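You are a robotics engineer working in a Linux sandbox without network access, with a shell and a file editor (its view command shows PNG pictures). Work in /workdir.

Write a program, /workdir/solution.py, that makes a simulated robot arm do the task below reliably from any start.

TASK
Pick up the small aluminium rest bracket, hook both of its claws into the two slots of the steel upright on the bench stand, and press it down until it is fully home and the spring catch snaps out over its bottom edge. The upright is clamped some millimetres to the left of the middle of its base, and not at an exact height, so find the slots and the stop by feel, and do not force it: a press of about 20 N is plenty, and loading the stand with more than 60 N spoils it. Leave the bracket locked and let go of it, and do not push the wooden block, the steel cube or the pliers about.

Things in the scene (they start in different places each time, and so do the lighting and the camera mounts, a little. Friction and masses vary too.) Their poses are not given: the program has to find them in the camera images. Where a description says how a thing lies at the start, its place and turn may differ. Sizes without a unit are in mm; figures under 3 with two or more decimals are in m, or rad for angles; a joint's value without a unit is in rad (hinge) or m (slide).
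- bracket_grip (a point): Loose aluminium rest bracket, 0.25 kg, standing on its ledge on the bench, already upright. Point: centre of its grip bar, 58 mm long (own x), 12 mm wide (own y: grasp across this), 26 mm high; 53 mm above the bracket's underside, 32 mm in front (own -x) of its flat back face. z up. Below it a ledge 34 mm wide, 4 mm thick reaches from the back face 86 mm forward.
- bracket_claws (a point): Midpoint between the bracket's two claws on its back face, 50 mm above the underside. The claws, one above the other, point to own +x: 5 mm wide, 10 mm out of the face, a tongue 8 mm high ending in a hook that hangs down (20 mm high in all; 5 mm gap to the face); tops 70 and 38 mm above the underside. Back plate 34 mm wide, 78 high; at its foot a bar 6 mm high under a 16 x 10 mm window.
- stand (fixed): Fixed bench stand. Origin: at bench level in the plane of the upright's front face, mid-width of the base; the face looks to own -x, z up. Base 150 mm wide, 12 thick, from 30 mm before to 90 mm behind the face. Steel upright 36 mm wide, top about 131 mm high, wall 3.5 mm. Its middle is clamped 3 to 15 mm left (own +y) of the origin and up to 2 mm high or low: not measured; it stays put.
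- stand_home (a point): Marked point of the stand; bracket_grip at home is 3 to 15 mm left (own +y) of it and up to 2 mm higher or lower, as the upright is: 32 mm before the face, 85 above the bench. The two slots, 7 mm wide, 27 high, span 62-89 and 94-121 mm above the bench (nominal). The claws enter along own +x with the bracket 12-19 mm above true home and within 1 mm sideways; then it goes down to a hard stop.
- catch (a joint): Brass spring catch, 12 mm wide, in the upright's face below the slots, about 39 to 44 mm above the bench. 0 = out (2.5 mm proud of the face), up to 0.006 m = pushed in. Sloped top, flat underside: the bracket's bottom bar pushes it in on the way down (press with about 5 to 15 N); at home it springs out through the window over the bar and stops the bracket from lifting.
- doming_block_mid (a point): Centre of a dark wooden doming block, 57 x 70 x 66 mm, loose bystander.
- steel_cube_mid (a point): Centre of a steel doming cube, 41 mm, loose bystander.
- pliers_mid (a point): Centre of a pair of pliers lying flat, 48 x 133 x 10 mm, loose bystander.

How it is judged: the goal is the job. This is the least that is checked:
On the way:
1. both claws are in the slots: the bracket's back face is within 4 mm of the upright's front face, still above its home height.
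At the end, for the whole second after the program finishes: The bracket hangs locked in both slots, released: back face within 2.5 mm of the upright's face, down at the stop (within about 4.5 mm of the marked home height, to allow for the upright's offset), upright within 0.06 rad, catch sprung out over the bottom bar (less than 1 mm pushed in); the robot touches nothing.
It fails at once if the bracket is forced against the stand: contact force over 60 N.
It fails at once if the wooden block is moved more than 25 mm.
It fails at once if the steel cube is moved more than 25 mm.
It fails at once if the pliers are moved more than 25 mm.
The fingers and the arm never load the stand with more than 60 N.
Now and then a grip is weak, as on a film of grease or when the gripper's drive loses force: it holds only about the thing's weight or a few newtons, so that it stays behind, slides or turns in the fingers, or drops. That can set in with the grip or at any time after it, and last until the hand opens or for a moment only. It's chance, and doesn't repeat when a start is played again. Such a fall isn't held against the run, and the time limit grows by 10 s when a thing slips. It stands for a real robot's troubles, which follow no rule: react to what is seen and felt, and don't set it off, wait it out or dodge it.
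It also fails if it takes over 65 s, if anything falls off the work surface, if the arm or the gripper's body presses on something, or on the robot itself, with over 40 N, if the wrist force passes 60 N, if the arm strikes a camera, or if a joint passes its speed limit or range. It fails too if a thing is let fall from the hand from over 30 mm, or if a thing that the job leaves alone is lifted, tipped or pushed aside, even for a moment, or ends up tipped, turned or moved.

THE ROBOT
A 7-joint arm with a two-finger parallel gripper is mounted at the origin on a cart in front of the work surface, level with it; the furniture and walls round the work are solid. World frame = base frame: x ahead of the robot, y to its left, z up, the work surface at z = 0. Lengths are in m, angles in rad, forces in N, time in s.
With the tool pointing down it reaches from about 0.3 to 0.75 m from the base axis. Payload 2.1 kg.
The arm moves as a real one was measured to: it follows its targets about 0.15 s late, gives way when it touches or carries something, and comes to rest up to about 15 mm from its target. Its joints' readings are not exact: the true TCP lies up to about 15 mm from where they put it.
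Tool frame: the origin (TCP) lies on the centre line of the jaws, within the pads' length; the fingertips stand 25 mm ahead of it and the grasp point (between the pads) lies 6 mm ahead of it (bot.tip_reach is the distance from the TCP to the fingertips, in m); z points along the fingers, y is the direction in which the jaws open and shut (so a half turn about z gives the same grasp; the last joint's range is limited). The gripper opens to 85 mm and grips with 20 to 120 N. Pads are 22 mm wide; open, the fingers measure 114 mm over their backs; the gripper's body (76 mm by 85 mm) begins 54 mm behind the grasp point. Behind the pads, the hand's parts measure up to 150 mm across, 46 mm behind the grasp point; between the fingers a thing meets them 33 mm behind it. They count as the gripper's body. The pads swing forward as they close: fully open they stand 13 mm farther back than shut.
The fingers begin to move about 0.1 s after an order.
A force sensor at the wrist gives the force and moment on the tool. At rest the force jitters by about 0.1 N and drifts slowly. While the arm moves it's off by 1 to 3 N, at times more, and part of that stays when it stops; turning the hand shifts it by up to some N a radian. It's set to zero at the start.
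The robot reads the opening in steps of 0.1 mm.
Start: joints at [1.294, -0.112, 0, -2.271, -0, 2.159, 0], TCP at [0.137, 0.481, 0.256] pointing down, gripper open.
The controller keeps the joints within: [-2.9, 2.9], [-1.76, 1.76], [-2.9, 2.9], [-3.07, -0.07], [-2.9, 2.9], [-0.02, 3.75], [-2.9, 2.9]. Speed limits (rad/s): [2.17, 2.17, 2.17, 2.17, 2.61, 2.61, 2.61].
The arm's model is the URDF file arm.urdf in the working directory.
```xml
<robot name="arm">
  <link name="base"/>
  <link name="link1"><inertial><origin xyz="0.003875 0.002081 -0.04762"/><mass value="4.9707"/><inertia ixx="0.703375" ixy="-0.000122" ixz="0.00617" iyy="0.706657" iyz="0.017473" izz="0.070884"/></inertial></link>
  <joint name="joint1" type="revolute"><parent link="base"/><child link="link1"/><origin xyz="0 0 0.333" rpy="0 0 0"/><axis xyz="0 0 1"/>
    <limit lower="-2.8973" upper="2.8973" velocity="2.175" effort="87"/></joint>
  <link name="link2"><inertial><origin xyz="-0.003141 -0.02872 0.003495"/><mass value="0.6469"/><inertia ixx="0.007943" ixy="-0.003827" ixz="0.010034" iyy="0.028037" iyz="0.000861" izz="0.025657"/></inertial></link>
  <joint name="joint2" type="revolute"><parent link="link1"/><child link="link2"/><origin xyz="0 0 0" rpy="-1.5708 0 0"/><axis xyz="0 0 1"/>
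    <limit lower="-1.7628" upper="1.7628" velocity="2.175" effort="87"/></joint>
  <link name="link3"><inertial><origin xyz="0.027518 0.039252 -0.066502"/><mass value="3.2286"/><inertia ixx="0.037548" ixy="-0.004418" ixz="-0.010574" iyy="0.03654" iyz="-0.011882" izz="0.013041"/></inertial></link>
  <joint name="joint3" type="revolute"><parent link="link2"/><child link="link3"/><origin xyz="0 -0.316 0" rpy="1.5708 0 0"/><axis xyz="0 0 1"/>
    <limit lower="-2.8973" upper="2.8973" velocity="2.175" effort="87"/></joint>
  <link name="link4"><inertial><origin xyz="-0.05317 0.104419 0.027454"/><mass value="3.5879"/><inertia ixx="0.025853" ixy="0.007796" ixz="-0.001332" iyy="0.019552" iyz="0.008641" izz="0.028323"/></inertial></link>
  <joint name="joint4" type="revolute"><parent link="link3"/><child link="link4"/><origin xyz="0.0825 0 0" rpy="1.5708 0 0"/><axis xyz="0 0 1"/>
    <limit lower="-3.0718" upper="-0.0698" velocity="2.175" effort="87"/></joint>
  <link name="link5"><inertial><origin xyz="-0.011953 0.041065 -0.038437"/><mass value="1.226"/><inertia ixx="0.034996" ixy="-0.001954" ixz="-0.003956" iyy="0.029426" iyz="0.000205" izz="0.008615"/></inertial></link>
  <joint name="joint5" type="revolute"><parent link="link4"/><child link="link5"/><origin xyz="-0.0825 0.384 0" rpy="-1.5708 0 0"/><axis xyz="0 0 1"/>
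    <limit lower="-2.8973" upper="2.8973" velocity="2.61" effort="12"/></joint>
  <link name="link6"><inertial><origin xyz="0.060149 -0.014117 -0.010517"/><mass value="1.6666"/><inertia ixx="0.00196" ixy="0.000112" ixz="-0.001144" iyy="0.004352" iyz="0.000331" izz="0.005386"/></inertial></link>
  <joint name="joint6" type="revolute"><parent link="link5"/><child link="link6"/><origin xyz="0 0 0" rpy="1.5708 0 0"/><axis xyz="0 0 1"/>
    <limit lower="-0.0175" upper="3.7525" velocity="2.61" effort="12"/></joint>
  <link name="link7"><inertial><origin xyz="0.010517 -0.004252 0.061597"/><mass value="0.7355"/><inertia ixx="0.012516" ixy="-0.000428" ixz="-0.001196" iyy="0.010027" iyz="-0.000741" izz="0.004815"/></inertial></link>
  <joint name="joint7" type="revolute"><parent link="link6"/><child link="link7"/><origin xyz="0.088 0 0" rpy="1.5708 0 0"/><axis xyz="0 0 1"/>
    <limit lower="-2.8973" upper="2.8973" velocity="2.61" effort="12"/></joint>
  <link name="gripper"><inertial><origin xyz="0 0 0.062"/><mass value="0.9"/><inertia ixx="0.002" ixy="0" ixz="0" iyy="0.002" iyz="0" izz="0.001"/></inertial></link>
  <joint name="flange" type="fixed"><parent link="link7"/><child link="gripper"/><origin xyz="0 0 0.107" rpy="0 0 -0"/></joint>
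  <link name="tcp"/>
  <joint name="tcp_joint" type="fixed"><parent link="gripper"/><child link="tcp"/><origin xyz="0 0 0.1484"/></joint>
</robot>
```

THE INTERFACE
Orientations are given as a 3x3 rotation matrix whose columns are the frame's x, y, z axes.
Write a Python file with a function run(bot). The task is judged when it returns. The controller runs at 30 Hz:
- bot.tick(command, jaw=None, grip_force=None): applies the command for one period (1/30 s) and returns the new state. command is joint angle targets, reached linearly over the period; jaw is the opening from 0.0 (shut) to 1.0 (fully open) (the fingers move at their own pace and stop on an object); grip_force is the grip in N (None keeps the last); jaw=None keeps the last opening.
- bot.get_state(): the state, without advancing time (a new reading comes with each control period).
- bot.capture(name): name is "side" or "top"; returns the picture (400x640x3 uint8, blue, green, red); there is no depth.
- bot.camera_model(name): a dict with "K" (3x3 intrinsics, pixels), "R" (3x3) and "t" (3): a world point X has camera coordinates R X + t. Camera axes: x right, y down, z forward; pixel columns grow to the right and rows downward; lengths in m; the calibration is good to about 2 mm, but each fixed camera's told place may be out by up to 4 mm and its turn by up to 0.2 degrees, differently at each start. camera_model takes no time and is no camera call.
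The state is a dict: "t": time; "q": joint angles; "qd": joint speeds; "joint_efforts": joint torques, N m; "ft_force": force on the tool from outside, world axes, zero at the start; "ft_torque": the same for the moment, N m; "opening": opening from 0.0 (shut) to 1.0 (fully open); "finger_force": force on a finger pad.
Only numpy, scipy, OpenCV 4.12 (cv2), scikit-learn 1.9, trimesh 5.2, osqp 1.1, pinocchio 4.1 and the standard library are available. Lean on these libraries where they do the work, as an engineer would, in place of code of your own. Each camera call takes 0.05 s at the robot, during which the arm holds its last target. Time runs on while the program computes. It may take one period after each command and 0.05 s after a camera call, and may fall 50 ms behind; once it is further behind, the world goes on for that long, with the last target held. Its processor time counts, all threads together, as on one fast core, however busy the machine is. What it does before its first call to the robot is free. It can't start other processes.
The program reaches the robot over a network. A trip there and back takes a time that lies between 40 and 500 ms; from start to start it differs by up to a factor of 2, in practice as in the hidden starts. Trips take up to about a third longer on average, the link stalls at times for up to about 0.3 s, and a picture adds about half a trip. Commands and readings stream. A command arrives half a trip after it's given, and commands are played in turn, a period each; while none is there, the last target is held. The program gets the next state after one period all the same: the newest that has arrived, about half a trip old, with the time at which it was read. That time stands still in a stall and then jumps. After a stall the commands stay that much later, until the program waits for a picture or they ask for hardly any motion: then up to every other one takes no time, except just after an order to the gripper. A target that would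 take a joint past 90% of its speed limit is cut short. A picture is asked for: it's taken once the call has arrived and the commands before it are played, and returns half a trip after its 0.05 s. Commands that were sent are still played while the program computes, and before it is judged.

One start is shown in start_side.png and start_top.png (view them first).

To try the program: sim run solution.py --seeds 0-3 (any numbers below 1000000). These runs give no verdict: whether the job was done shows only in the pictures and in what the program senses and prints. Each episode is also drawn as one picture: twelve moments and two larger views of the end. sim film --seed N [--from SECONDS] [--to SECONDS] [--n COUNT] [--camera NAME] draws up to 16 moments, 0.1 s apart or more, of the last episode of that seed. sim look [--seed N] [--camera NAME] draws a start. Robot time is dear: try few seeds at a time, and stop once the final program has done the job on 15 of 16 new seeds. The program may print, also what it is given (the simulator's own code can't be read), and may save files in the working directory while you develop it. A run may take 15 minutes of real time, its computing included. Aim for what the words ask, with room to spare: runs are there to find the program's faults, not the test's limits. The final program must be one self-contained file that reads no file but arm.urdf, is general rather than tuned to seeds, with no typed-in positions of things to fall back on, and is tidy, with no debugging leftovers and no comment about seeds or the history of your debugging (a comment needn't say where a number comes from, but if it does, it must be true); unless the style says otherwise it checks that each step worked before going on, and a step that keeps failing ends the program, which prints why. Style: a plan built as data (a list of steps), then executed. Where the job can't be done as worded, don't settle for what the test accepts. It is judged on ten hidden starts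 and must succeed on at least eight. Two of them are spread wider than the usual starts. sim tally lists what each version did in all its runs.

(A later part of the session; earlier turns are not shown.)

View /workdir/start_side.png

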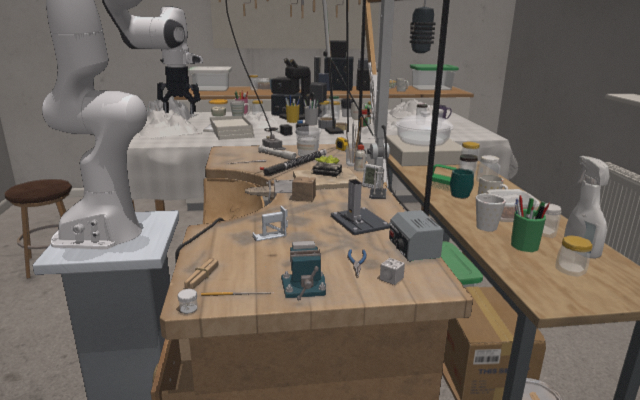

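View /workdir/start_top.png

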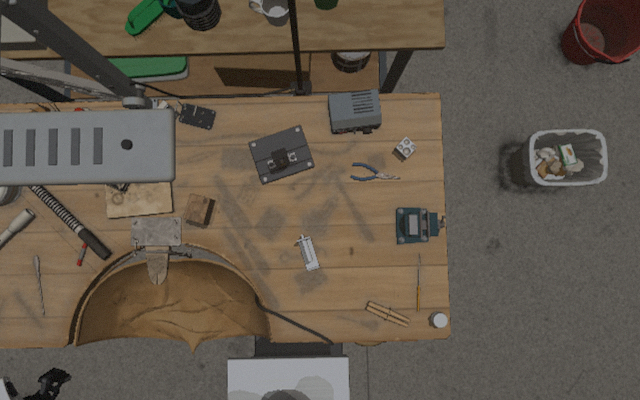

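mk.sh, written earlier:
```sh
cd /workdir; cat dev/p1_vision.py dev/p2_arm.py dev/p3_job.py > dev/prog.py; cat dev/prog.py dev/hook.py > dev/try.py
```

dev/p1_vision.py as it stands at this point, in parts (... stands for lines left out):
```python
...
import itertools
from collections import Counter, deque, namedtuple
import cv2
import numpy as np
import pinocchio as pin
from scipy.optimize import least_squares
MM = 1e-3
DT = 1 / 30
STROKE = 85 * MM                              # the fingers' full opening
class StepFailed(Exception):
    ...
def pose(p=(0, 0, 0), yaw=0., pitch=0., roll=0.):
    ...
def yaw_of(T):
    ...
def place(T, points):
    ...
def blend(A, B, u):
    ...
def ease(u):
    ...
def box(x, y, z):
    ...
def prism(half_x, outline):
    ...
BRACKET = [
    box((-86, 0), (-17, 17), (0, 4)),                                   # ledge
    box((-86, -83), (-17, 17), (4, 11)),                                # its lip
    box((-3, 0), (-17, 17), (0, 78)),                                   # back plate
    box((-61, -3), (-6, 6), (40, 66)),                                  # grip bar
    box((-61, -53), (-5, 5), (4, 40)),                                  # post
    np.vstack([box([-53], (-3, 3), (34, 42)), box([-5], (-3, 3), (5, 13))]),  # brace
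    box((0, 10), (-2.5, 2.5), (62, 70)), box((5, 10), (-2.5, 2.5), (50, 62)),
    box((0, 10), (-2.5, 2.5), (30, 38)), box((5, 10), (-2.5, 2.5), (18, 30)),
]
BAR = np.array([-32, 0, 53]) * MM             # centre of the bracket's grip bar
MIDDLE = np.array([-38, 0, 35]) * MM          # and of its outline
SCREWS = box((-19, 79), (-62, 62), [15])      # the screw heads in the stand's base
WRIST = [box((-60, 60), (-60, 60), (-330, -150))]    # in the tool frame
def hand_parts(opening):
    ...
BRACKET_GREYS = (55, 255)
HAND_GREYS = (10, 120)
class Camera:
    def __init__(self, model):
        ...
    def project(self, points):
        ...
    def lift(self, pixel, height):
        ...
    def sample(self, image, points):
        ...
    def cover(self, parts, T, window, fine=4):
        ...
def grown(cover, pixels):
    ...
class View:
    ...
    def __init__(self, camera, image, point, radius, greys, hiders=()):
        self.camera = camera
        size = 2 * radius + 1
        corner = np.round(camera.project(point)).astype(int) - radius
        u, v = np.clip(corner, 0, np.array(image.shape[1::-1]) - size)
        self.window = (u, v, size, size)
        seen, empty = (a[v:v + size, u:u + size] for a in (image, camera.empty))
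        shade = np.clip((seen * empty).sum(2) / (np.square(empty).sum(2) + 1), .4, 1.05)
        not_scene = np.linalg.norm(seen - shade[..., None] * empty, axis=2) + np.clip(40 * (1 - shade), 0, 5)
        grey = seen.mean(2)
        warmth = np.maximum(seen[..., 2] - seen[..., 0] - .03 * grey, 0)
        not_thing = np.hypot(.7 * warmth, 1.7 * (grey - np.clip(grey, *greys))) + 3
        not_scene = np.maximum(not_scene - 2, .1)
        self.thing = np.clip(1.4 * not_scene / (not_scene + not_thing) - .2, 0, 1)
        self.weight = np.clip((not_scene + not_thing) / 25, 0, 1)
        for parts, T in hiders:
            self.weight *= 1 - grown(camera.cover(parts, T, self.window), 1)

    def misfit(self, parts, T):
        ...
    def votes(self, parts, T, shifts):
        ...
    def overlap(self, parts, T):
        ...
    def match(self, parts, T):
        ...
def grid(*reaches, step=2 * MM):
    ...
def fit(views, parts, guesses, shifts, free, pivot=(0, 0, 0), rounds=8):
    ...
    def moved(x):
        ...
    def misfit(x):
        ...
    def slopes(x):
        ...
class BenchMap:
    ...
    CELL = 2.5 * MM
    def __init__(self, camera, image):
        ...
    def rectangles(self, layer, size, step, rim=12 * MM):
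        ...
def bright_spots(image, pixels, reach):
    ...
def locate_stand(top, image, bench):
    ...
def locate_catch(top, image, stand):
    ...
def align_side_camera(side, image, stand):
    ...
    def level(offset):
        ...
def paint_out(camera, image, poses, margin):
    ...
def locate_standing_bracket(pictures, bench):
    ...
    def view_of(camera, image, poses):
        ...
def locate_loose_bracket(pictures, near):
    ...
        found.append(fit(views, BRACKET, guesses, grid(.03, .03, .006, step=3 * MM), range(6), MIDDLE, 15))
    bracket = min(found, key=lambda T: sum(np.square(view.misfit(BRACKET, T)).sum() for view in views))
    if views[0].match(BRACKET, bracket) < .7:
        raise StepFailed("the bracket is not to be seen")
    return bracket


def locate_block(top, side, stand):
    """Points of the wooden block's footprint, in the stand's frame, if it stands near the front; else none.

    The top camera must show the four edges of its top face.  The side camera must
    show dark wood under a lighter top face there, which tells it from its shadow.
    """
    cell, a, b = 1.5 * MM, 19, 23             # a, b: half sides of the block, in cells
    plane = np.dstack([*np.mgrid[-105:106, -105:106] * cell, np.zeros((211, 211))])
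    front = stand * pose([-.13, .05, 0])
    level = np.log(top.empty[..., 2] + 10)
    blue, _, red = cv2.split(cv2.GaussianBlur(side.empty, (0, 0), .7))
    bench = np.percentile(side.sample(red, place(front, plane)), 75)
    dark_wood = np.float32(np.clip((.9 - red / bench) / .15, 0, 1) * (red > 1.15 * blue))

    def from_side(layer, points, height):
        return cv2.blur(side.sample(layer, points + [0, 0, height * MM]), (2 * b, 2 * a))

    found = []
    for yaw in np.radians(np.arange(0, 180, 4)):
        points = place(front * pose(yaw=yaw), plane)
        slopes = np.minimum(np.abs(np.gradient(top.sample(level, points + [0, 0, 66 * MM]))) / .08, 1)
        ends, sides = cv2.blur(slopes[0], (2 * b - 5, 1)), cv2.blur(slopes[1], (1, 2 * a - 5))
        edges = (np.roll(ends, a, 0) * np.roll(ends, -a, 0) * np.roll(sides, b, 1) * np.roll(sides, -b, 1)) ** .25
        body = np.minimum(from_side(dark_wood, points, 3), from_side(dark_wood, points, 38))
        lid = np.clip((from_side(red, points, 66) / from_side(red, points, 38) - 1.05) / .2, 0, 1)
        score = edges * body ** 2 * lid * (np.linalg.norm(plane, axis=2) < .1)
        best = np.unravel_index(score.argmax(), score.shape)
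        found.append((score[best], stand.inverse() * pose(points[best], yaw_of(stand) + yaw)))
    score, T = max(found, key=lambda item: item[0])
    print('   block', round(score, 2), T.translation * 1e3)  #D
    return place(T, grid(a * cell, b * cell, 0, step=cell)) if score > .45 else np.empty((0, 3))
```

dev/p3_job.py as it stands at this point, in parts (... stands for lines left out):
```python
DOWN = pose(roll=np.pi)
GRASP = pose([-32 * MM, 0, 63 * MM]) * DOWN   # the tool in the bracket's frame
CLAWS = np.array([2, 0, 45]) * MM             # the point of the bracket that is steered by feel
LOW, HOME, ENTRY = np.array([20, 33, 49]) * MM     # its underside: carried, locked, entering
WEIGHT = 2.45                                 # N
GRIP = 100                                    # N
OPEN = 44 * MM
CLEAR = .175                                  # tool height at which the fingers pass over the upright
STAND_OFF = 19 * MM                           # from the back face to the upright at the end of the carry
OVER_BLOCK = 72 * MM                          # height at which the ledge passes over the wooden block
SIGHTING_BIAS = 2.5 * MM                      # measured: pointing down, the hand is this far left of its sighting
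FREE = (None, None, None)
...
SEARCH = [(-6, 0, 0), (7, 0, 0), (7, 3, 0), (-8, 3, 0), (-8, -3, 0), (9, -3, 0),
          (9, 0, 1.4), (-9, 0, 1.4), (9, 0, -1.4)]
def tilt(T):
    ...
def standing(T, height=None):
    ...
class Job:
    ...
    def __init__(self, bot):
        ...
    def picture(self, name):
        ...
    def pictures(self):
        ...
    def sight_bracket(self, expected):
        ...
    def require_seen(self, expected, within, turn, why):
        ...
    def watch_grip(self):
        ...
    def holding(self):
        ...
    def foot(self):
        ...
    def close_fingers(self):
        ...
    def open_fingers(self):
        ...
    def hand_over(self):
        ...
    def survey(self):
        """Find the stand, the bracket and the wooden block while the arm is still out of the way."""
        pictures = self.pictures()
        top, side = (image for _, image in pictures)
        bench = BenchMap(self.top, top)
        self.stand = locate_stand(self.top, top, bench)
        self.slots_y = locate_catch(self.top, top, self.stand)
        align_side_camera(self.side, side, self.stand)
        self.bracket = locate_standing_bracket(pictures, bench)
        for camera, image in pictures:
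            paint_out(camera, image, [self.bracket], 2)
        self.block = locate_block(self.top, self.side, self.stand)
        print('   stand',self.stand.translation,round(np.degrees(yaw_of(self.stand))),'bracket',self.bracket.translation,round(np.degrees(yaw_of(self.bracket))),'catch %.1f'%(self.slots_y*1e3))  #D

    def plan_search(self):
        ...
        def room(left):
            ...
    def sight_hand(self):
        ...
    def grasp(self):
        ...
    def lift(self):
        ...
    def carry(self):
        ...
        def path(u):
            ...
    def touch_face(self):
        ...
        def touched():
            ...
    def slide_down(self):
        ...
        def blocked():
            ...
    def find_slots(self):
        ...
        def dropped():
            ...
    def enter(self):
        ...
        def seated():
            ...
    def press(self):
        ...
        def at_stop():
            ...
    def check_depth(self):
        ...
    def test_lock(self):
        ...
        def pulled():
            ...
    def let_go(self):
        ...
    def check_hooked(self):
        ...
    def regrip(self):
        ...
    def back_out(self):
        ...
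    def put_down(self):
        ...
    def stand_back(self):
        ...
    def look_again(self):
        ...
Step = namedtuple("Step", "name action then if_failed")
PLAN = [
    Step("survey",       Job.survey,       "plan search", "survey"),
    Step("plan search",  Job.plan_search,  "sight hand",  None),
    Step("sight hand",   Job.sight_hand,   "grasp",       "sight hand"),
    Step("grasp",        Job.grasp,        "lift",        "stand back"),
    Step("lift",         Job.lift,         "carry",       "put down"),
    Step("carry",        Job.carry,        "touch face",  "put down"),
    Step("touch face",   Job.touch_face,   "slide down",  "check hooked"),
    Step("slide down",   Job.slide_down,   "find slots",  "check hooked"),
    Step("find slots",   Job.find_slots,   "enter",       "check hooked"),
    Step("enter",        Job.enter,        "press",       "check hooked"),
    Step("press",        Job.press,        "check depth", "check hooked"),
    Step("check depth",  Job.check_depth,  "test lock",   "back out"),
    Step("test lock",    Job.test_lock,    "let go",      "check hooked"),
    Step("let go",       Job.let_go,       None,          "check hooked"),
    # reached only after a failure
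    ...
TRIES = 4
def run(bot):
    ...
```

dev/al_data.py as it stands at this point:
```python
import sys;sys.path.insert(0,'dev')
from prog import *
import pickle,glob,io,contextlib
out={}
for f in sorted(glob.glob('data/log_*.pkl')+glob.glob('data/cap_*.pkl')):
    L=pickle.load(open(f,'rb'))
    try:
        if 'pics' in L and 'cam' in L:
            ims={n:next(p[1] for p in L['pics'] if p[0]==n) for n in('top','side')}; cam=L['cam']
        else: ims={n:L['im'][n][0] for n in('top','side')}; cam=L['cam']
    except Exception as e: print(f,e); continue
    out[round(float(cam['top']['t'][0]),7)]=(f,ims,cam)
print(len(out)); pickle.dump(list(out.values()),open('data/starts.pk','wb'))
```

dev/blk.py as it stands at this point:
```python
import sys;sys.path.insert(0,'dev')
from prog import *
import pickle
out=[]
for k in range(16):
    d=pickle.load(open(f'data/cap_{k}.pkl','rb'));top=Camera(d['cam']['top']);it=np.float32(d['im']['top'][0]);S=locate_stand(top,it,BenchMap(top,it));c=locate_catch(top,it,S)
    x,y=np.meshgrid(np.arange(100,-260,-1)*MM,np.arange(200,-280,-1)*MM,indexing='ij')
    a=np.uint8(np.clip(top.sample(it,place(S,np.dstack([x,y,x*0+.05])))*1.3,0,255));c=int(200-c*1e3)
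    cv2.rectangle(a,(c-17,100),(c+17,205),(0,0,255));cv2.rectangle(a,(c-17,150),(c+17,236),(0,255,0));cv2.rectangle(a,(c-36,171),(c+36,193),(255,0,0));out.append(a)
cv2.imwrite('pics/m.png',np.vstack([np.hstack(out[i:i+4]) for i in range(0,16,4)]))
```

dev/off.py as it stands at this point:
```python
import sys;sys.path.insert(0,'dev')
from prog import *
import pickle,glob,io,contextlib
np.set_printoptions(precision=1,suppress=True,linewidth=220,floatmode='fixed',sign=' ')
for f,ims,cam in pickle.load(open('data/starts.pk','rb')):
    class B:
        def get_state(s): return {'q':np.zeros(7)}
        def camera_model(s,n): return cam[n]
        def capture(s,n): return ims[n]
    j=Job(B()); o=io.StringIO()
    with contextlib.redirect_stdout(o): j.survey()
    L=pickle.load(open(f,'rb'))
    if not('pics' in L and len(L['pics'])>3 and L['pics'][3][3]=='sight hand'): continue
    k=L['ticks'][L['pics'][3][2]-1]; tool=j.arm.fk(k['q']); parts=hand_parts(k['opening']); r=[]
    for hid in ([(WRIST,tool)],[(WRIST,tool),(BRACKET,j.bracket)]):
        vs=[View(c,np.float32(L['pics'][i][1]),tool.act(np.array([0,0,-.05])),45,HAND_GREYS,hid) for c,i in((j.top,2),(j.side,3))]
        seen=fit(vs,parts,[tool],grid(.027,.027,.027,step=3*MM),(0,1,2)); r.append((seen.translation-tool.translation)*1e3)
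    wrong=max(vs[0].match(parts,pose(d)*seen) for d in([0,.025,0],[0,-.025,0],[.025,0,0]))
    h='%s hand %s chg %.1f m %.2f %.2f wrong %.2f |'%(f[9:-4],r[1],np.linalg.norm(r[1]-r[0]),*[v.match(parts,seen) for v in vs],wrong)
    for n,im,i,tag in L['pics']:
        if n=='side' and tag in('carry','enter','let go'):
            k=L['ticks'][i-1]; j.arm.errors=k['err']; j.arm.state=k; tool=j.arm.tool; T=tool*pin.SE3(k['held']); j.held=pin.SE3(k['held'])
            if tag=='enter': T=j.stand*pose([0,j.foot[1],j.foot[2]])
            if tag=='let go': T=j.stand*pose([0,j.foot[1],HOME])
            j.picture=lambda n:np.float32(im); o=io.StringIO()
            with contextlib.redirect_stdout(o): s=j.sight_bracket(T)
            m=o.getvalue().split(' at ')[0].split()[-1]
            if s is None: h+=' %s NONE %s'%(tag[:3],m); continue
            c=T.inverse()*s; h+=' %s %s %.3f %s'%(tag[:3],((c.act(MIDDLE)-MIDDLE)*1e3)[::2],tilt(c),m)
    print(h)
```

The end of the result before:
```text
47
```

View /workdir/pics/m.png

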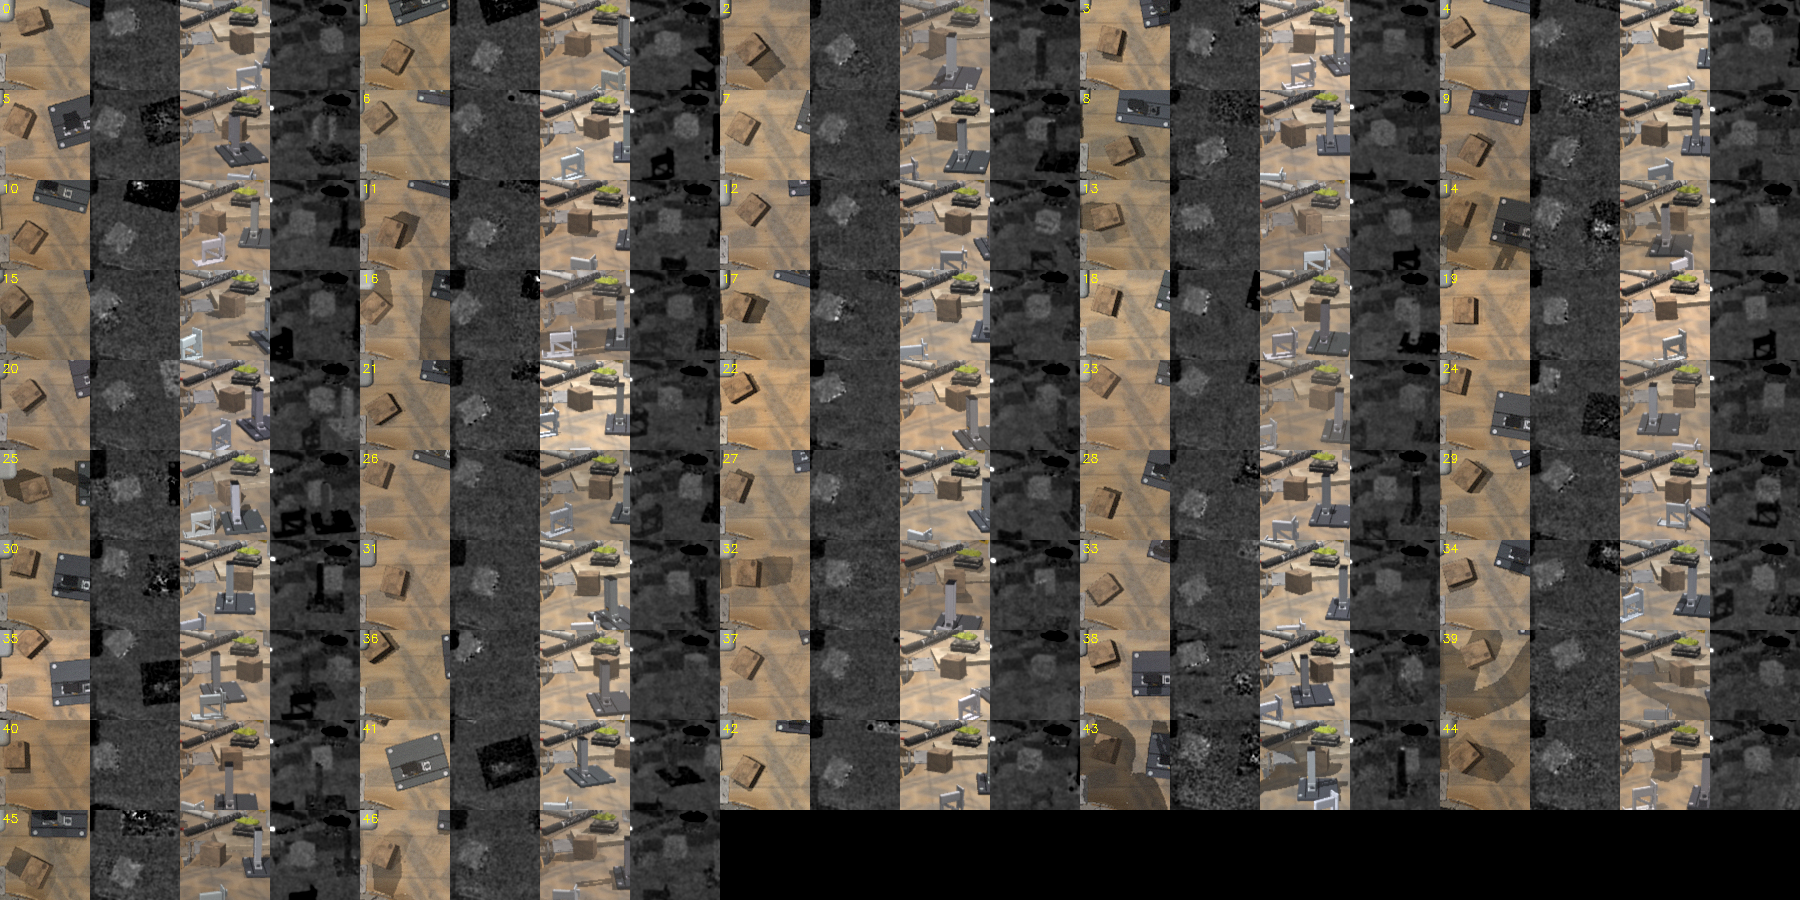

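```bash
cd /workdir && cp dev/prog.py dev/prog_old.py && python3 - <<'E'
def sub(path, pairs):
    s=open(path).read()
    for a,b in pairs:
        assert s.count(a)==1,(path,a,s.count(a))
        s=s.replace(a,b)
    open(path,'w').write(s)
s=open('dev/p1_vision.py').read()
i=s.index("def locate_block"); tail=s[s.index("np.empty((0, 3))",i)+len("np.empty((0, 3))"):]
s=s[:i]+'''def locate_block(top, stand):
    """Points of the wooden block's footprint, in the stand's frame, if it stands near the front; else none.

    Its wood is redder than the bench, in light and in shadow; the edges of its top face give its exact place.
    """
    cell, a, b = 1.5 * MM, 19, 23             # a, b: half sides of the block, in cells
    plane = np.dstack([*np.mgrid[-105:106, -105:106] * cell, np.zeros((211, 211))])
    front = stand * pose([-.13, .05, 66 * MM])
    level = np.log(top.empty[..., 2] + 10)
    blue, green, red = cv2.split(np.log(cv2.GaussianBlur(top.empty, (0, 0), 1) + 3))
    hue = red - green - .55 * (green - blue)
    hue -= np.median(top.sample(hue, place(front, plane)))
    redder = np.float32(np.clip(hue / .03, 0, 1) * (red - blue > .25))

    found = []
    for yaw in np.radians(np.arange(0, 180, 4)):
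        points = place(front * pose(yaw=yaw), plane)
        slopes = np.minimum(np.abs(np.gradient(top.sample(level, points))) / .08, 1)
        ends, sides = cv2.blur(slopes[0], (2 * b - 5, 1)), cv2.blur(slopes[1], (1, 2 * a - 5))
        edges = (np.roll(ends, a, 0) * np.roll(ends, -a, 0) * np.roll(sides, b, 1) * np.roll(sides, -b, 1)) ** .25
        filled = cv2.blur(top.sample(redder, points), (2 * b, 2 * a))
        score = edges * filled ** 2 * (np.linalg.norm(plane, axis=2) < .1)
        best = np.unravel_index(score.argmax(), score.shape)
        found.append((score[best], stand.inverse() * pose(points[best], yaw_of(stand) + yaw)))
    score, T = max(found, key=lambda item: item[0])
    print('   block', round(score, 2), T.translation * 1e3)  #D
    return place(T, grid(a * cell, b * cell, 0, step=cell)) if score > .25 else np.empty((0, 3))'''+tail
open('dev/p1_vision.py','w').write(s)
sub('dev/p1_vision.py',[
('''        shade = np.clip((seen * empty).sum(2) / (np.square(empty).sum(2) + 1), .4, 1.05)
        not_scene = np.linalg.norm(seen - shade[..., None] * empty, axis=2) + np.clip(40 * (1 - shade), 0, 5)
''','''        brightest = np.where(empty[..., 2] > 1.15 * empty[..., 0], 2.5, 1.05)     # wood may come out of shadow
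        shade = np.clip((seen * empty).sum(2) / (np.square(empty).sum(2) + 1), .4, brightest)
        not_scene = np.linalg.norm(seen - shade[..., None] * empty, axis=2) + np.minimum(40 * np.abs(1 - shade), 5)
'''),])
sub('dev/p3_job.py',[('locate_block(self.top, self.side, self.stand)','locate_block(self.top, self.stand)')])
E
sh dev/mk.sh; cat > dev/blk3.py <<'E'
import sys;sys.path.insert(0,'dev')
import prog,prog_old
from prog import *
import pickle,io,contextlib
np.set_printoptions(precision=1,suppress=True,linewidth=220,floatmode='fixed',sign=' ')
out=[]
for n,(f,ims,cam) in enumerate(pickle.load(open('data/starts.pk','rb'))):
    class B:
        def get_state(s): return {'q':np.zeros(7)}
        def camera_model(s,n): return cam[n]
        def capture(s,n): return ims[n]
    r=[]
    for m in (prog_old,prog):
        j=m.Job(B()); o=io.StringIO()
        with contextlib.redirect_stdout(o):
            j.survey()
            try: j.plan_search(); msg='over' if j.approach[2]>j.search[0][0][2] else ''
            except m.StepFailed as e: msg='REFUSE'
        l=o.getvalue().split('\n'); r.append((l[1],msg,j.bracket))
    d=r[0][2].inverse()*r[1][2]
    print(n,f[5:-4],r[0][0],r[0][1],'|',r[1][0],r[1][1],'| bracket chg %.1f %.1f'%(np.linalg.norm(d.translation)*1e3,np.degrees(yaw_of(d))),l[0])
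    S=j.stand;top=j.top
    x,y=np.meshgrid(np.arange(10,-240,-1.25)*MM,np.arange(190,-60,-1.25)*MM,indexing='ij')
    a=np.uint8(np.clip(top.sample(top.empty,place(S,np.dstack([x,y,x*0+.066])))*1.3,0,255));c=int((190-j.slots_y*1000)/1.25)
    cv2.rectangle(a,(c-14,8),(c+14,85),(0,0,255));cv2.putText(a,'%d'%n,(2,12),0,.45,(0,255,255));P=j.block
    if len(P):cv2.polylines(a,[cv2.convexHull(np.int32(np.round(np.c_[190-P[:,1]*1e3,10-P[:,0]*1e3]/1.25)))],True,(0,255,0))
    out.append(a)
out+=[out[0]*0]*(-len(out)%8)
cv2.imwrite('pics/m.png',np.vstack([np.hstack(out[i:i+8]) for i in range(0,len(out),8)]))
E
python3 dev/blk3.py
```

View /workdir/pics/m.png

```bash
cd /workdir && sed -i 's/for hid in (\[(WRIST,tool)\],\[(WRIST,tool),(BRACKET,j.bracket)\]):/for hid in ([(WRIST,tool)],):/; s/r\[1\],np.linalg.norm(r\[1\]-r\[0\])/r[0],0/' dev/off.py && python3 dev/off.py
```

```text
0 log_13061    block 0.78 [-115.9   71.4    0.0]  |    block 0.65 [-115.9   71.4   66.0]  | bracket chg 0.2 -0.0    ends [ 0.9  0.8  0.9  0.4]
1 log_81551    block 0.76 [-106.1   91.6    0.0]  |    block 0.62 [-108.1   89.9   66.0]  | bracket chg 0.3 0.2    ends [ 0.9  0.8  0.8  0.4]
2 log_50924    block 0.0 [-72.8 101.0   0.0]  |    block 0.03 [-169.6   92.2   66.0]  | bracket chg 0.1 0.1    ends [ 0.9  0.5  0.8  0.5]
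3 log_20353    block 0.15 [-68.4 127.8   0.0]  |    block 0.07 [-82.6 138.0  66.0]  | bracket chg 0.1 -0.0    ends [ 0.9  0.6  0.9  0.4]
4 log_35062    block 0.75 [-126.8  113.6    0.0]  |    block 0.57 [-129.0  111.7   66.0]  | bracket chg 0.1 -0.0    ends [ 0.9  0.8  0.9  0.5]
5 log_39956    block 0.01 [-62.3 -22.3   0.0]  |    block 0.04 [-148.5   73.6   66.0]  | bracket chg 0.0 -0.1    ends [ 1.0  0.6  0.9  0.5]
6 log_40149    block 0.34 [-97.4 144.2   0.0]  |    block 0.22 [-97.4 144.2  66.0]  | bracket chg 0.3 -0.1    ends [ 0.9  0.7  0.9  0.4]
7 log_05002    block 0.03 [-199.6   84.7    0.0]  |    block 0.02 [-192.9   43.1   66.0]  | bracket chg 0.1 0.2    ends [ 0.9  0.8  0.8  0.5]
8 cap_16    block 0.7 [-103.8   39.4    0.0] REFUSE |    block 0.57 [-103.8   39.4   66.0] REFUSE | bracket chg 0.0 0.0    ends [ 1.0  0.8  0.9  0.5]
9 log_03676    block 0.79 [-120.8   24.9    0.0] REFUSE |    block 0.6 [-120.8   24.9   66.0] REFUSE | bracket chg 0.1 0.0    ends [ 0.9  0.7  0.9  0.4]
10 log_89600    block 0.79 [-126.7   50.3    0.0] over |    block 0.76 [-128.3   46.1   66.0] over | bracket chg 0.3 0.2    ends [ 0.9  0.9  0.9  0.5]
11 cap_19    block 0.62 [-159.0   62.5    0.0]  |    block 0.46 [-157.6   74.0   66.0]  | bracket chg 0.2 0.0    ends [ 0.9  0.6  0.9  0.4]
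12 log_29042    block 0.11 [-77.4 135.0   0.0]  |    block 0.06 [-77.4 135.0  66.0]  | bracket chg 0.1 0.1    ends [ 1.0  0.7  0.9  0.4]
13 cap_20    block 0.01 [-41.8   3.4   0.0]  |    block 0.01 [-113.9   -2.5   66.0]  | bracket chg 0.2 0.0    ends [ 0.9  0.7  0.9  0.5]
14 log_94938    block 0.12 [-158.3   32.5    0.0]  |    block 0.06 [-125.3   -5.1   66.0]  | bracket chg 0.2 0.2    ends [ 0.9  0.7  0.9  0.4]
15 cap_22    block 0.02 [-67.4 -21.0   0.0]  |    block 0.01 [-72.2  28.5  66.0]  | bracket chg 0.7 -1.1    ends [ 0.9  0.9  0.9  0.5]
16 cap_23    block 0.22 [-86.1 -36.0   0.0]  |    block 0.07 [-225.4   20.2   66.0]  | bracket chg 1.0 0.8    ends [ 1.0  0.9  0.9  0.5]
17 log_44863    block 0.65 [-128.6  137.8    0.0]  |    block 0.49 [-127.5  134.4   66.0]  | bracket chg 0.3 -0.0    ends [ 0.9  0.8  0.9  0.5]
18 log_28155    block 0.06 [-213.2   87.6    0.0]  |    block 0.04 [-198.4   32.7   66.0]  | bracket chg 0.0 -0.0    ends [ 1.0  0.8  0.9  0.5]
19 log_36645    block 0.04 [-170.2  141.5    0.0]  |    block 0.02 [-158.0  145.7   66.0]  | bracket chg 0.1 -0.0    ends [ 0.9  0.7  0.9  0.4]
20 log_38385    block 0.0 [-163.7  144.1    0.0]  |    block 0.02 [-188.5  131.1   66.0]  | bracket chg 0.3 -0.4    ends [ 1.0  0.7  0.9  0.4]
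21 log_64502    block 0.76 [-121.5  147.2    0.0]  |    block 0.57 [-122.6  146.2   66.0]  | bracket chg 0.1 -0.2    ends [ 0.9  0.8  0.9  0.5]
22 log_49639    block 0.0 [-42.9   1.0   0.0]  |    block 0.0 [-191.2    9.7   66.0]  | bracket chg 0.0 0.0    ends [ 0.9  0.6  0.8  0.4]
23 log_66307    block 0.0 [-217.1   90.0    0.0]  |    block 0.02 [-227.6   48.3   66.0]  | bracket chg 0.3 -0.1    ends [ 1.0  0.8  0.9  0.5]
24 log_07367    block 0.0 [-75.3  66.5   0.0]  |    block 0.04 [-84.7  24.4  66.0]  | bracket chg 0.0 -0.0    ends [ 0.9  0.7  0.9  0.5]
25 log_10333    block 0.09 [-54.9 -15.9   0.0]  |    block 0.04 [-172.2   86.3   66.0]  | bracket chg 0.5 -0.6    ends [ 0.9  0.8  0.9  0.5]
26 log_20955    block 0.77 [-92.3 141.7   0.0]  |    block 0.53 [-92.3 141.7  66.0]  | bracket chg 0.1 -0.1    ends [ 1.0  0.9  0.9  0.5]
27 log_28391    block 0.0 [-37.5  12.2   0.0]  |    block 0.01 [-188.9  130.5   66.0]  | bracket chg 0.0 0.0    ends [ 1.0  0.7  0.9  0.5]
28 log_34977    block 0.66 [-107.9  145.7    0.0]  |    block 0.44 [-107.9  145.7   66.0]  | bracket chg 0.5 0.0    ends [ 1.0  0.8  0.9  0.5]
29 log_35664    block 0.01 [-50.2  11.6   0.0]  |    block 0.0 [-181.8  125.9   66.0]  | bracket chg 0.1 -0.1    ends [ 1.0  0.8  0.9  0.5]
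30 log_40312    block 0.01 [-134.9   60.3    0.0]  |    block 0.05 [-145.2    5.4   66.0]  | bracket chg 0.0 0.0    ends [ 0.9  0.7  0.9  0.5]
31 log_41910    block 0.02 [-62.7  16.4   0.0]  |    block 0.0 [-62.2  45.3  66.0]  | bracket chg 0.0 -0.1    ends [ 0.9  0.6  0.8  0.4]
32 log_55421    block 0.0 [-208.8  -11.2    0.0]  |    block 0.02 [-170.6  117.3   66.0]  | bracket chg 0.5 -0.3    ends [ 0.9  0.5  0.9  0.4]
33 log_58073    block 0.82 [-148.2  146.1    0.0]  |    block 0.56 [-148.2  146.1   66.0]  | bracket chg 0.0 -0.1    ends [ 0.9  0.7  0.9  0.5]
34 log_61448    block 0.54 [-90.3 138.2   0.0]  |    block 0.38 [-89.4 137.0  66.0]  | bracket chg 0.2 -0.0    ends [ 1.0  0.8  0.9  0.5]
35 log_70965    block 0.02 [-86.2  86.7   0.0]  |    block 0.06 [-153.4   -0.3   66.0]  | bracket chg 0.0 0.0    ends [ 1.0  0.6  0.9  0.4]
36 log_72196    block 0.01 [-162.1  144.2    0.0]  |    block 0.03 [-170.9  137.7   66.0]  | bracket chg 0.2 0.2    ends [ 0.9  0.6  0.8  0.4]
37 log_72220    block 0.01 [-34.0  22.2   0.0]  |    block 0.0 [-168.7  139.9   66.0]  | bracket chg 0.0 -0.0    ends [ 0.9  0.7  0.9  0.5]
38 log_72363    block 0.23 [-142.3   86.2    0.0]  |    block 0.03 [-178.9  -10.2   66.0]  | bracket chg 0.0 -0.0    ends [ 0.9  0.9  0.9  0.5]
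39 log_73941    block 0.17 [-92.4 142.4   0.0]  |    block 0.12 [-89.8 141.5  66.0]  | bracket chg 0.3 0.2    ends [ 0.9  0.6  0.9  0.4]
40 log_74893    block 0.0 [-37.5  12.1   0.0]  |    block 0.02 [-153.8  141.1   66.0]  | bracket chg 0.1 0.1    ends [ 0.9  0.8  0.8  0.5]
41 log_76247    block 0.01 [-105.5   59.4    0.0]  |    block 0.04 [-127.8   28.9   66.0]  | bracket chg 0.1 0.0    ends [ 0.9  0.7  0.9  0.5]
42 log_78233    block 0.84 [-146.2  129.7    0.0]  |    block 0.58 [-146.2  129.7   66.0]  | bracket chg 0.1 0.1    ends [ 0.9  0.6  0.9  0.4]
43 log_79925    block 0.3 [-79.5  57.1   0.0]  |    block 0.06 [-95.4 135.1  66.0]  | bracket chg 0.2 0.1    ends [ 1.0  0.7  0.9  0.5]
44 log_82231    block 0.0 [-33.8  22.9   0.0]  |    block 0.01 [-125.2  142.5   66.0]  | bracket chg 0.1 -0.1    ends [ 0.9  0.7  0.9  0.4]
45 log_83082    block 0.13 [-120.5   50.7    0.0]  |    block 0.68 [-124.6   50.7   66.0] over | bracket chg 0.1 -0.2    ends [ 0.9  0.7  0.9  0.4]
46 log_90422    block 0.01 [-126.2  149.9    0.0]  |    block 0.02 [-129.5  150.0   66.0]  | bracket chg 0.1 0.0    ends [ 0.9  0.7  0.8  0.4]
```

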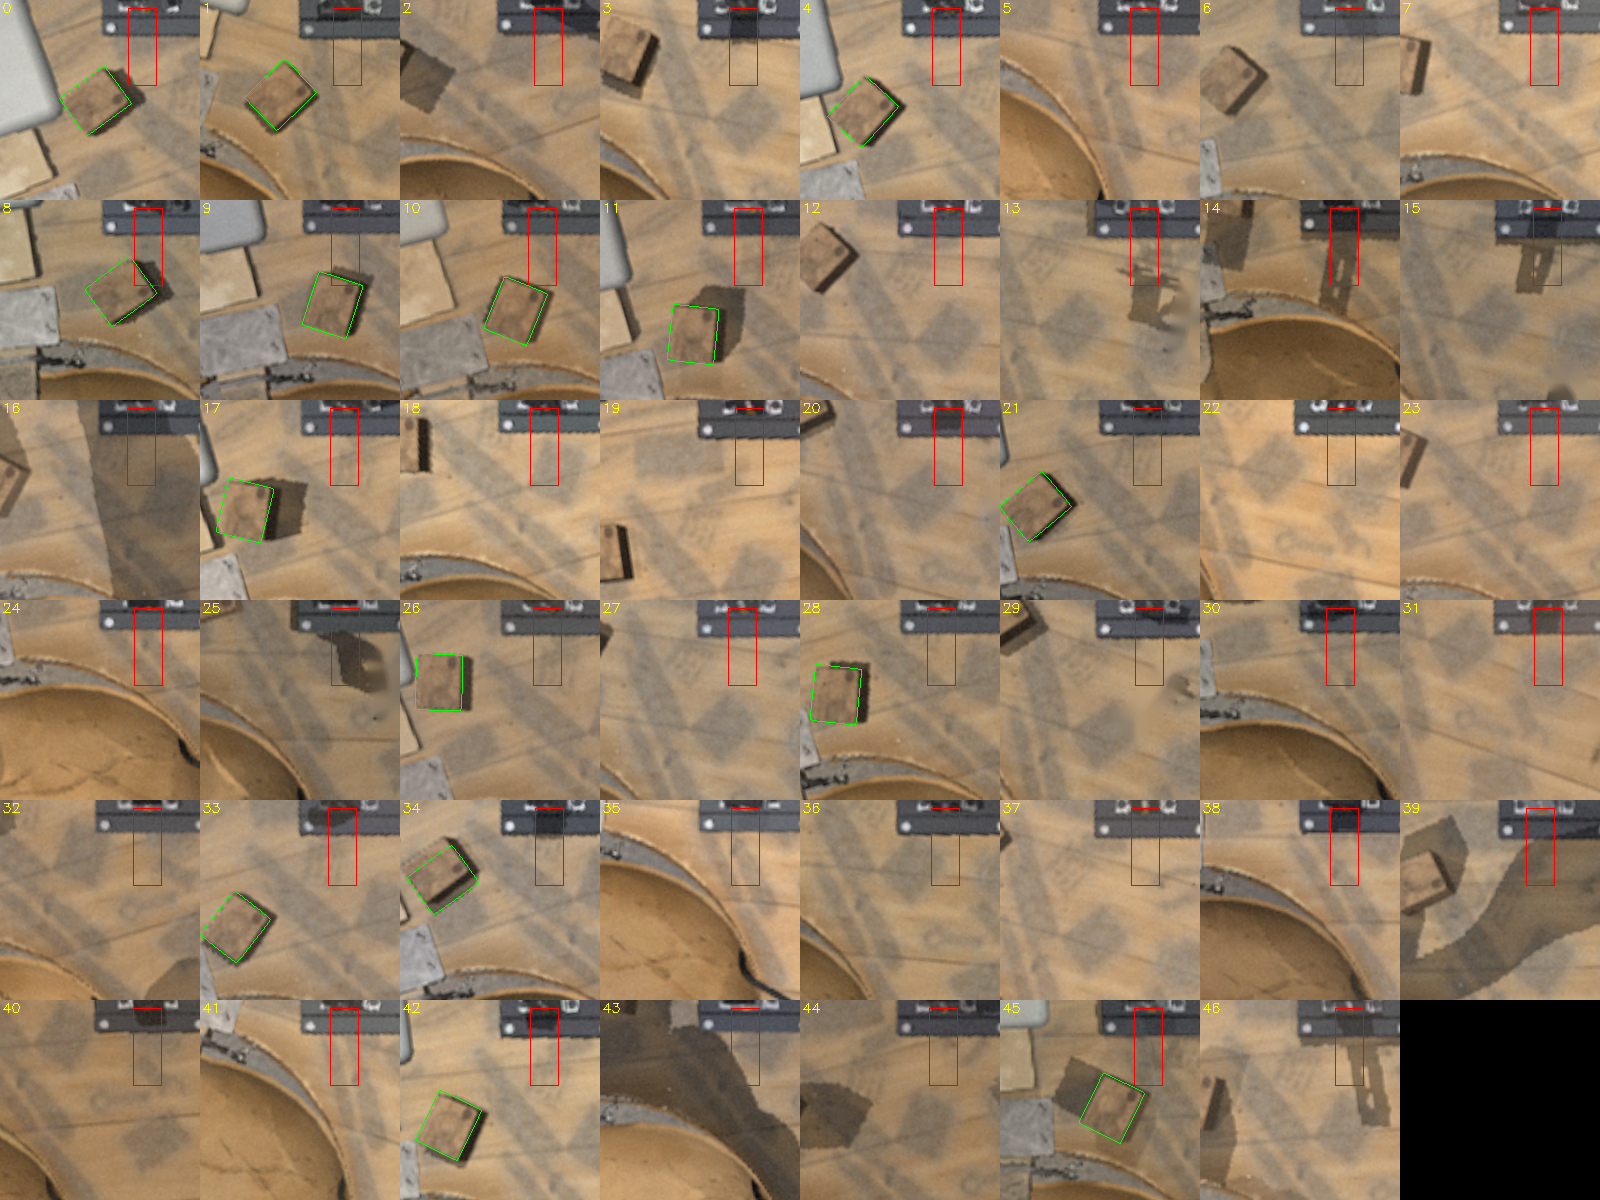

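```text
13061 hand [-0.0 -1.2 -4.7] chg 0.0 m 0.86 0.91 wrong 0.47 | car [-2.5  0.0] 0.010 0.9 ent [ 1.2  0.1] 0.012 0.89 let [ 0.4  0.6] 0.011 0.9
81551 hand [-6.3  2.7 -3.7] chg 0.0 m 0.86 0.91 wrong 0.38 | car [ 2.3  0.2] 0.010 0.9 ent [-0.1 -0.6] 0.010 0.88 let [-1.1 -2.3] 0.028 0.88
50924 hand [-10.5  -0.7  -2.8] chg 0.0 m 0.88 0.77 wrong 0.35 | car [-2.5  2.5] 0.005 0.93 ent [-1.1  0.1] 0.010 0.9 let [-1.6  1.1] 0.018 0.92
20353 hand [ 1.6  0.3 -4.3] chg 0.0 m 0.85 0.84 wrong 0.43 | car [-0.9  0.4] 0.018 0.88 ent [-0.4 -0.2] 0.014 0.86 let [-2.0  1.7] 0.009 0.87
35062 hand [-3.6  2.1 -4.9] chg 0.0 m 0.89 0.93 wrong 0.43 | car [ 0.6 -0.6] 0.004 0.92 ent [ 0.8 -1.0] 0.011 0.9 let [-0.2 -4.3] 0.026 0.92
39956 hand [-5.8  3.4 -5.0] chg 0.0 m 0.89 0.92 wrong 0.40 | car [ 0.5 -0.4] 0.008 0.94 ent [ 1.1 -1.1] 0.003 0.89 let [ 0.3 -2.2] 0.012 0.92
40149 hand [-1.5 -0.5 -4.2] chg 0.0 m 0.83 0.91 wrong 0.45 | car [-1.1 -2.1] 0.009 0.91 car [ 0.7 -2.1] 0.001 0.91 ent [ 0.0 -1.1] 0.011 0.91 let [-0.7 -0.9] 0.026 0.91
05002 hand [-5.6  2.2 -3.4] chg 0.0 m 0.76 0.93 wrong 0.33 | car [-0.1 -1.8] 0.003 0.87 let [-0.1 -3.8] 0.012 0.9
89600 hand [-0.5 -5.7 -5.3] chg 0.0 m 0.85 0.83 wrong 0.44 | car [-2.8 -1.7] 0.009 0.88 ent [-0.1 -0.6] 0.001 0.88 let [-1.7 -4.2] 0.036 0.92
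29042 hand [-2.1 -5.8 -6.2] chg 0.0 m 0.92 0.91 wrong 0.51 | car [-2.3  1.1] 0.001 0.88 ent [-0.6  0.1] 0.011 0.85 let [-1.7 -0.2] 0.029 0.86
94938 hand [-6.0 -3.6 -3.7] chg 0.0 m 0.82 0.92 wrong 0.38 | car [-0.6  0.4] 0.004 0.82 ent [ 1.7 -1.2] 0.024 0.77 let [ 0.8 -2.4] 0.017 0.81
44863 hand [-1.5 -0.4 -5.7] chg 0.0 m 0.87 0.93 wrong 0.45 | car [-1.6 -1.0] 0.003 0.93 ent [ 0.3 -0.9] 0.010 0.91 let [-0.3 -0.1] 0.013 0.9
28155 hand [-6.7 -0.8 -6.0] chg 0.0 m 0.90 0.83 wrong 0.45 | car [-3.3 -0.6] 0.002 0.87 ent [ 0.2 -1.0] 0.006 0.85 let [-0.5 -1.8] 0.032 0.88
36645 hand [-4.9 -0.3 -4.8] chg 0.0 m 0.89 0.92 wrong 0.41 | car [-3.0 -0.3] 0.001 0.84 ent [ 0.9 -0.6] 0.019 0.86 let [ 0.3 -2.1] 0.019 0.88
38385 hand [-3.2 -2.7 -5.0] chg 0.0 m 0.77 0.93 wrong 0.43 | car [-4.2  1.3] 0.021 0.93 ent [-0.6 -1.6] 0.020 0.92 let [-0.5 -1.0] 0.025 0.93
64502 hand [-1.9 -2.0 -5.7] chg 0.0 m 0.92 0.87 wrong 0.49 | car [-2.3 -1.5] 0.008 0.83 ent [ 1.2 -1.5] 0.012 0.84 let [ 0.2 -0.6] 0.033 0.84
49639 hand [-4.9 -0.7 -1.9] chg 0.0 m 0.88 0.77 wrong 0.38 | car [-1.4  0.4] 0.001 0.88 ent [ 0.6 -1.0] 0.017 0.87 let [-0.4 -1.5] 0.035 0.87
66307 hand [-4.1  0.4 -1.6] chg 0.0 m 0.77 0.68 wrong 0.38 |
07367 hand [-5.1  0.5 -4.4] chg 0.0 m 0.89 0.84 wrong 0.48 | car NONE 0.47 car [-0.4  0.6] 0.013 0.82 ent [ 2.2 -0.6] 0.009 0.81 let [ 0.8 -4.2] 0.032 0.82
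10333 hand [-3.9 -4.4 -6.1] chg 0.0 m 0.86 0.91 wrong 0.51 | car [ 0.6 -0.2] 0.006 0.96 ent [ 1.9  0.0] 0.007 0.96 let [ 0.2 -3.7] 0.049 0.95
20955 hand [-1.8  0.9 -5.3] chg 0.0 m 0.80 0.90 wrong 0.47 | car [-4.6 -0.7] 0.008 0.93 ent [ 0.4 -1.3] 0.005 0.9 let [-0.4 -0.8] 0.030 0.92
28391 hand [-8.0  2.5 -5.4] chg 0.0 m 0.90 0.93 wrong 0.43 | car [-1.1 -0.9] 0.013 0.92 ent [ 1.2 -0.4] 0.003 0.89 let [-0.2 -2.1] 0.043 0.91
34977 hand [-2.0  1.6 -3.4] chg 0.0 m 0.91 0.91 wrong 0.62 | car [-0.2 -0.3] 0.018 0.89 ent [ 1.1 -0.4] 0.024 0.86 let [-0.0 -1.7] 0.038 0.88
35664 hand [-1.8 -3.6 -5.4] chg 0.0 m 0.89 0.91 wrong 0.45 | car [-0.7 -0.0] 0.018 0.9 ent [-0.9  0.5] 0.001 0.86 let [-1.2 -2.4] 0.011 0.86
40312 hand [-1.8 -2.5 -4.6] chg 0.0 m 0.88 0.93 wrong 0.44 | car [-1.4 -1.0] 0.005 0.85 ent [ 0.7 -0.8] 0.010 0.87 let [-0.1 -1.0] 0.014 0.9
41910 hand [-5.6  0.3 -3.2] chg 0.0 m 0.49 0.89 wrong 0.28 |
55421 hand [-2.5 -5.1 -4.0] chg 0.0 m 0.84 0.92 wrong 0.43 | car [-0.3  0.3] 0.004 0.92 ent [ 1.4 -0.7] 0.014 0.89 let [ 0.4 -1.1] 0.019 0.91
58073 hand [-2.0  3.2 -3.8] chg 0.0 m 0.81 0.93 wrong 0.39 | car [ 0.3 -0.3] 0.012 0.86 ent [ 1.3 -1.0] 0.019 0.83 let [-0.0  0.1] 0.027 0.88
61448 hand [-4.1  2.5 -4.6] chg 0.0 m 0.87 0.91 wrong 0.39 | car [-0.7 -0.4] 0.007 0.95 ent [ 0.1 -0.7] 0.022 0.91 let [-0.4 -2.0] 0.025 0.94
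70965 hand [-3.2 -3.7 -3.5] chg 0.0 m 0.86 0.78 wrong 0.61 | car [-0.2  0.1] 0.001 0.85 ent [ 2.1 -1.2] 0.015 0.84 let [ 0.9  0.3] 0.016 0.86
72196 hand [-9.1  2.4 -0.8] chg 0.0 m 0.86 0.79 wrong 0.33 | car [ 0.3  2.3] 0.009 0.85 ent [ 1.0 -0.9] 0.010 0.85 let [-0.0 -2.5] 0.040 0.87
72220 hand [-6.1 -3.2 -2.7] chg 0.0 m 0.73 0.78 wrong 0.36 |
72363 hand [-7.5  3.8 -4.2] chg 0.0 m 0.89 0.92 wrong 0.45 | car [-1.0  1.0] 0.006 0.9 ent [ 0.5 -0.2] 0.005 0.89 let [-0.6 -0.7] 0.030 0.91
73941 hand [-5.6 -3.4 -6.6] chg 0.0 m 0.83 0.92 wrong 0.38 | car [-2.0  0.1] 0.008 0.92 ent [ 1.1 -1.0] 0.013 0.9 let [-0.0 -2.1] 0.020 0.92
74893 hand [-8.3  1.0 -3.6] chg 0.0 m 0.76 0.92 wrong 0.37 | car [-0.0  0.2] 0.009 0.85 ent [ 0.8 -0.6] 0.004 0.87 let [-0.1 -2.6] 0.035 0.88
76247 hand [-5.3  1.5 -5.4] chg 0.0 m 0.79 0.92 wrong 0.36 | car [ 0.5 -1.0] 0.004 0.9 ent [ 2.0 -0.7] 0.017 0.89 let [ 1.0 -3.8] 0.031 0.88
78233 hand [-5.5 -4.0 -5.4] chg 0.0 m 0.85 0.92 wrong 0.38 | car [-2.0 -1.3] 0.002 0.8 ent [ 1.0 -0.9] 0.002 0.79 let [ 0.4 -5.4] 0.029 0.81
79925 hand [-1.9 -3.4 -8.6] chg 0.0 m 0.87 0.91 wrong 0.46 | car [-1.4 -0.3] 0.004 0.96 ent [ 0.2 -1.8] 0.005 0.95 let [-0.2 -2.2] 0.034 0.96
82231 hand [-2.2 -2.5 -5.0] chg 0.0 m 0.87 0.92 wrong 0.47 | car [-1.1 -1.6] 0.011 0.89 ent [ 1.0 -1.3] 0.014 0.88 let [ 0.1 -0.7] 0.018 0.89
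90422 hand [-8.3 -1.7 -1.2] chg 0.0 m 0.76 0.85 wrong 0.40 | car [-1.3 -0.4] 0.003 0.88 ent [ 1.7 -0.8] 0.009 0.88 let [ 0.8 -2.8] 0.022 0.88
```

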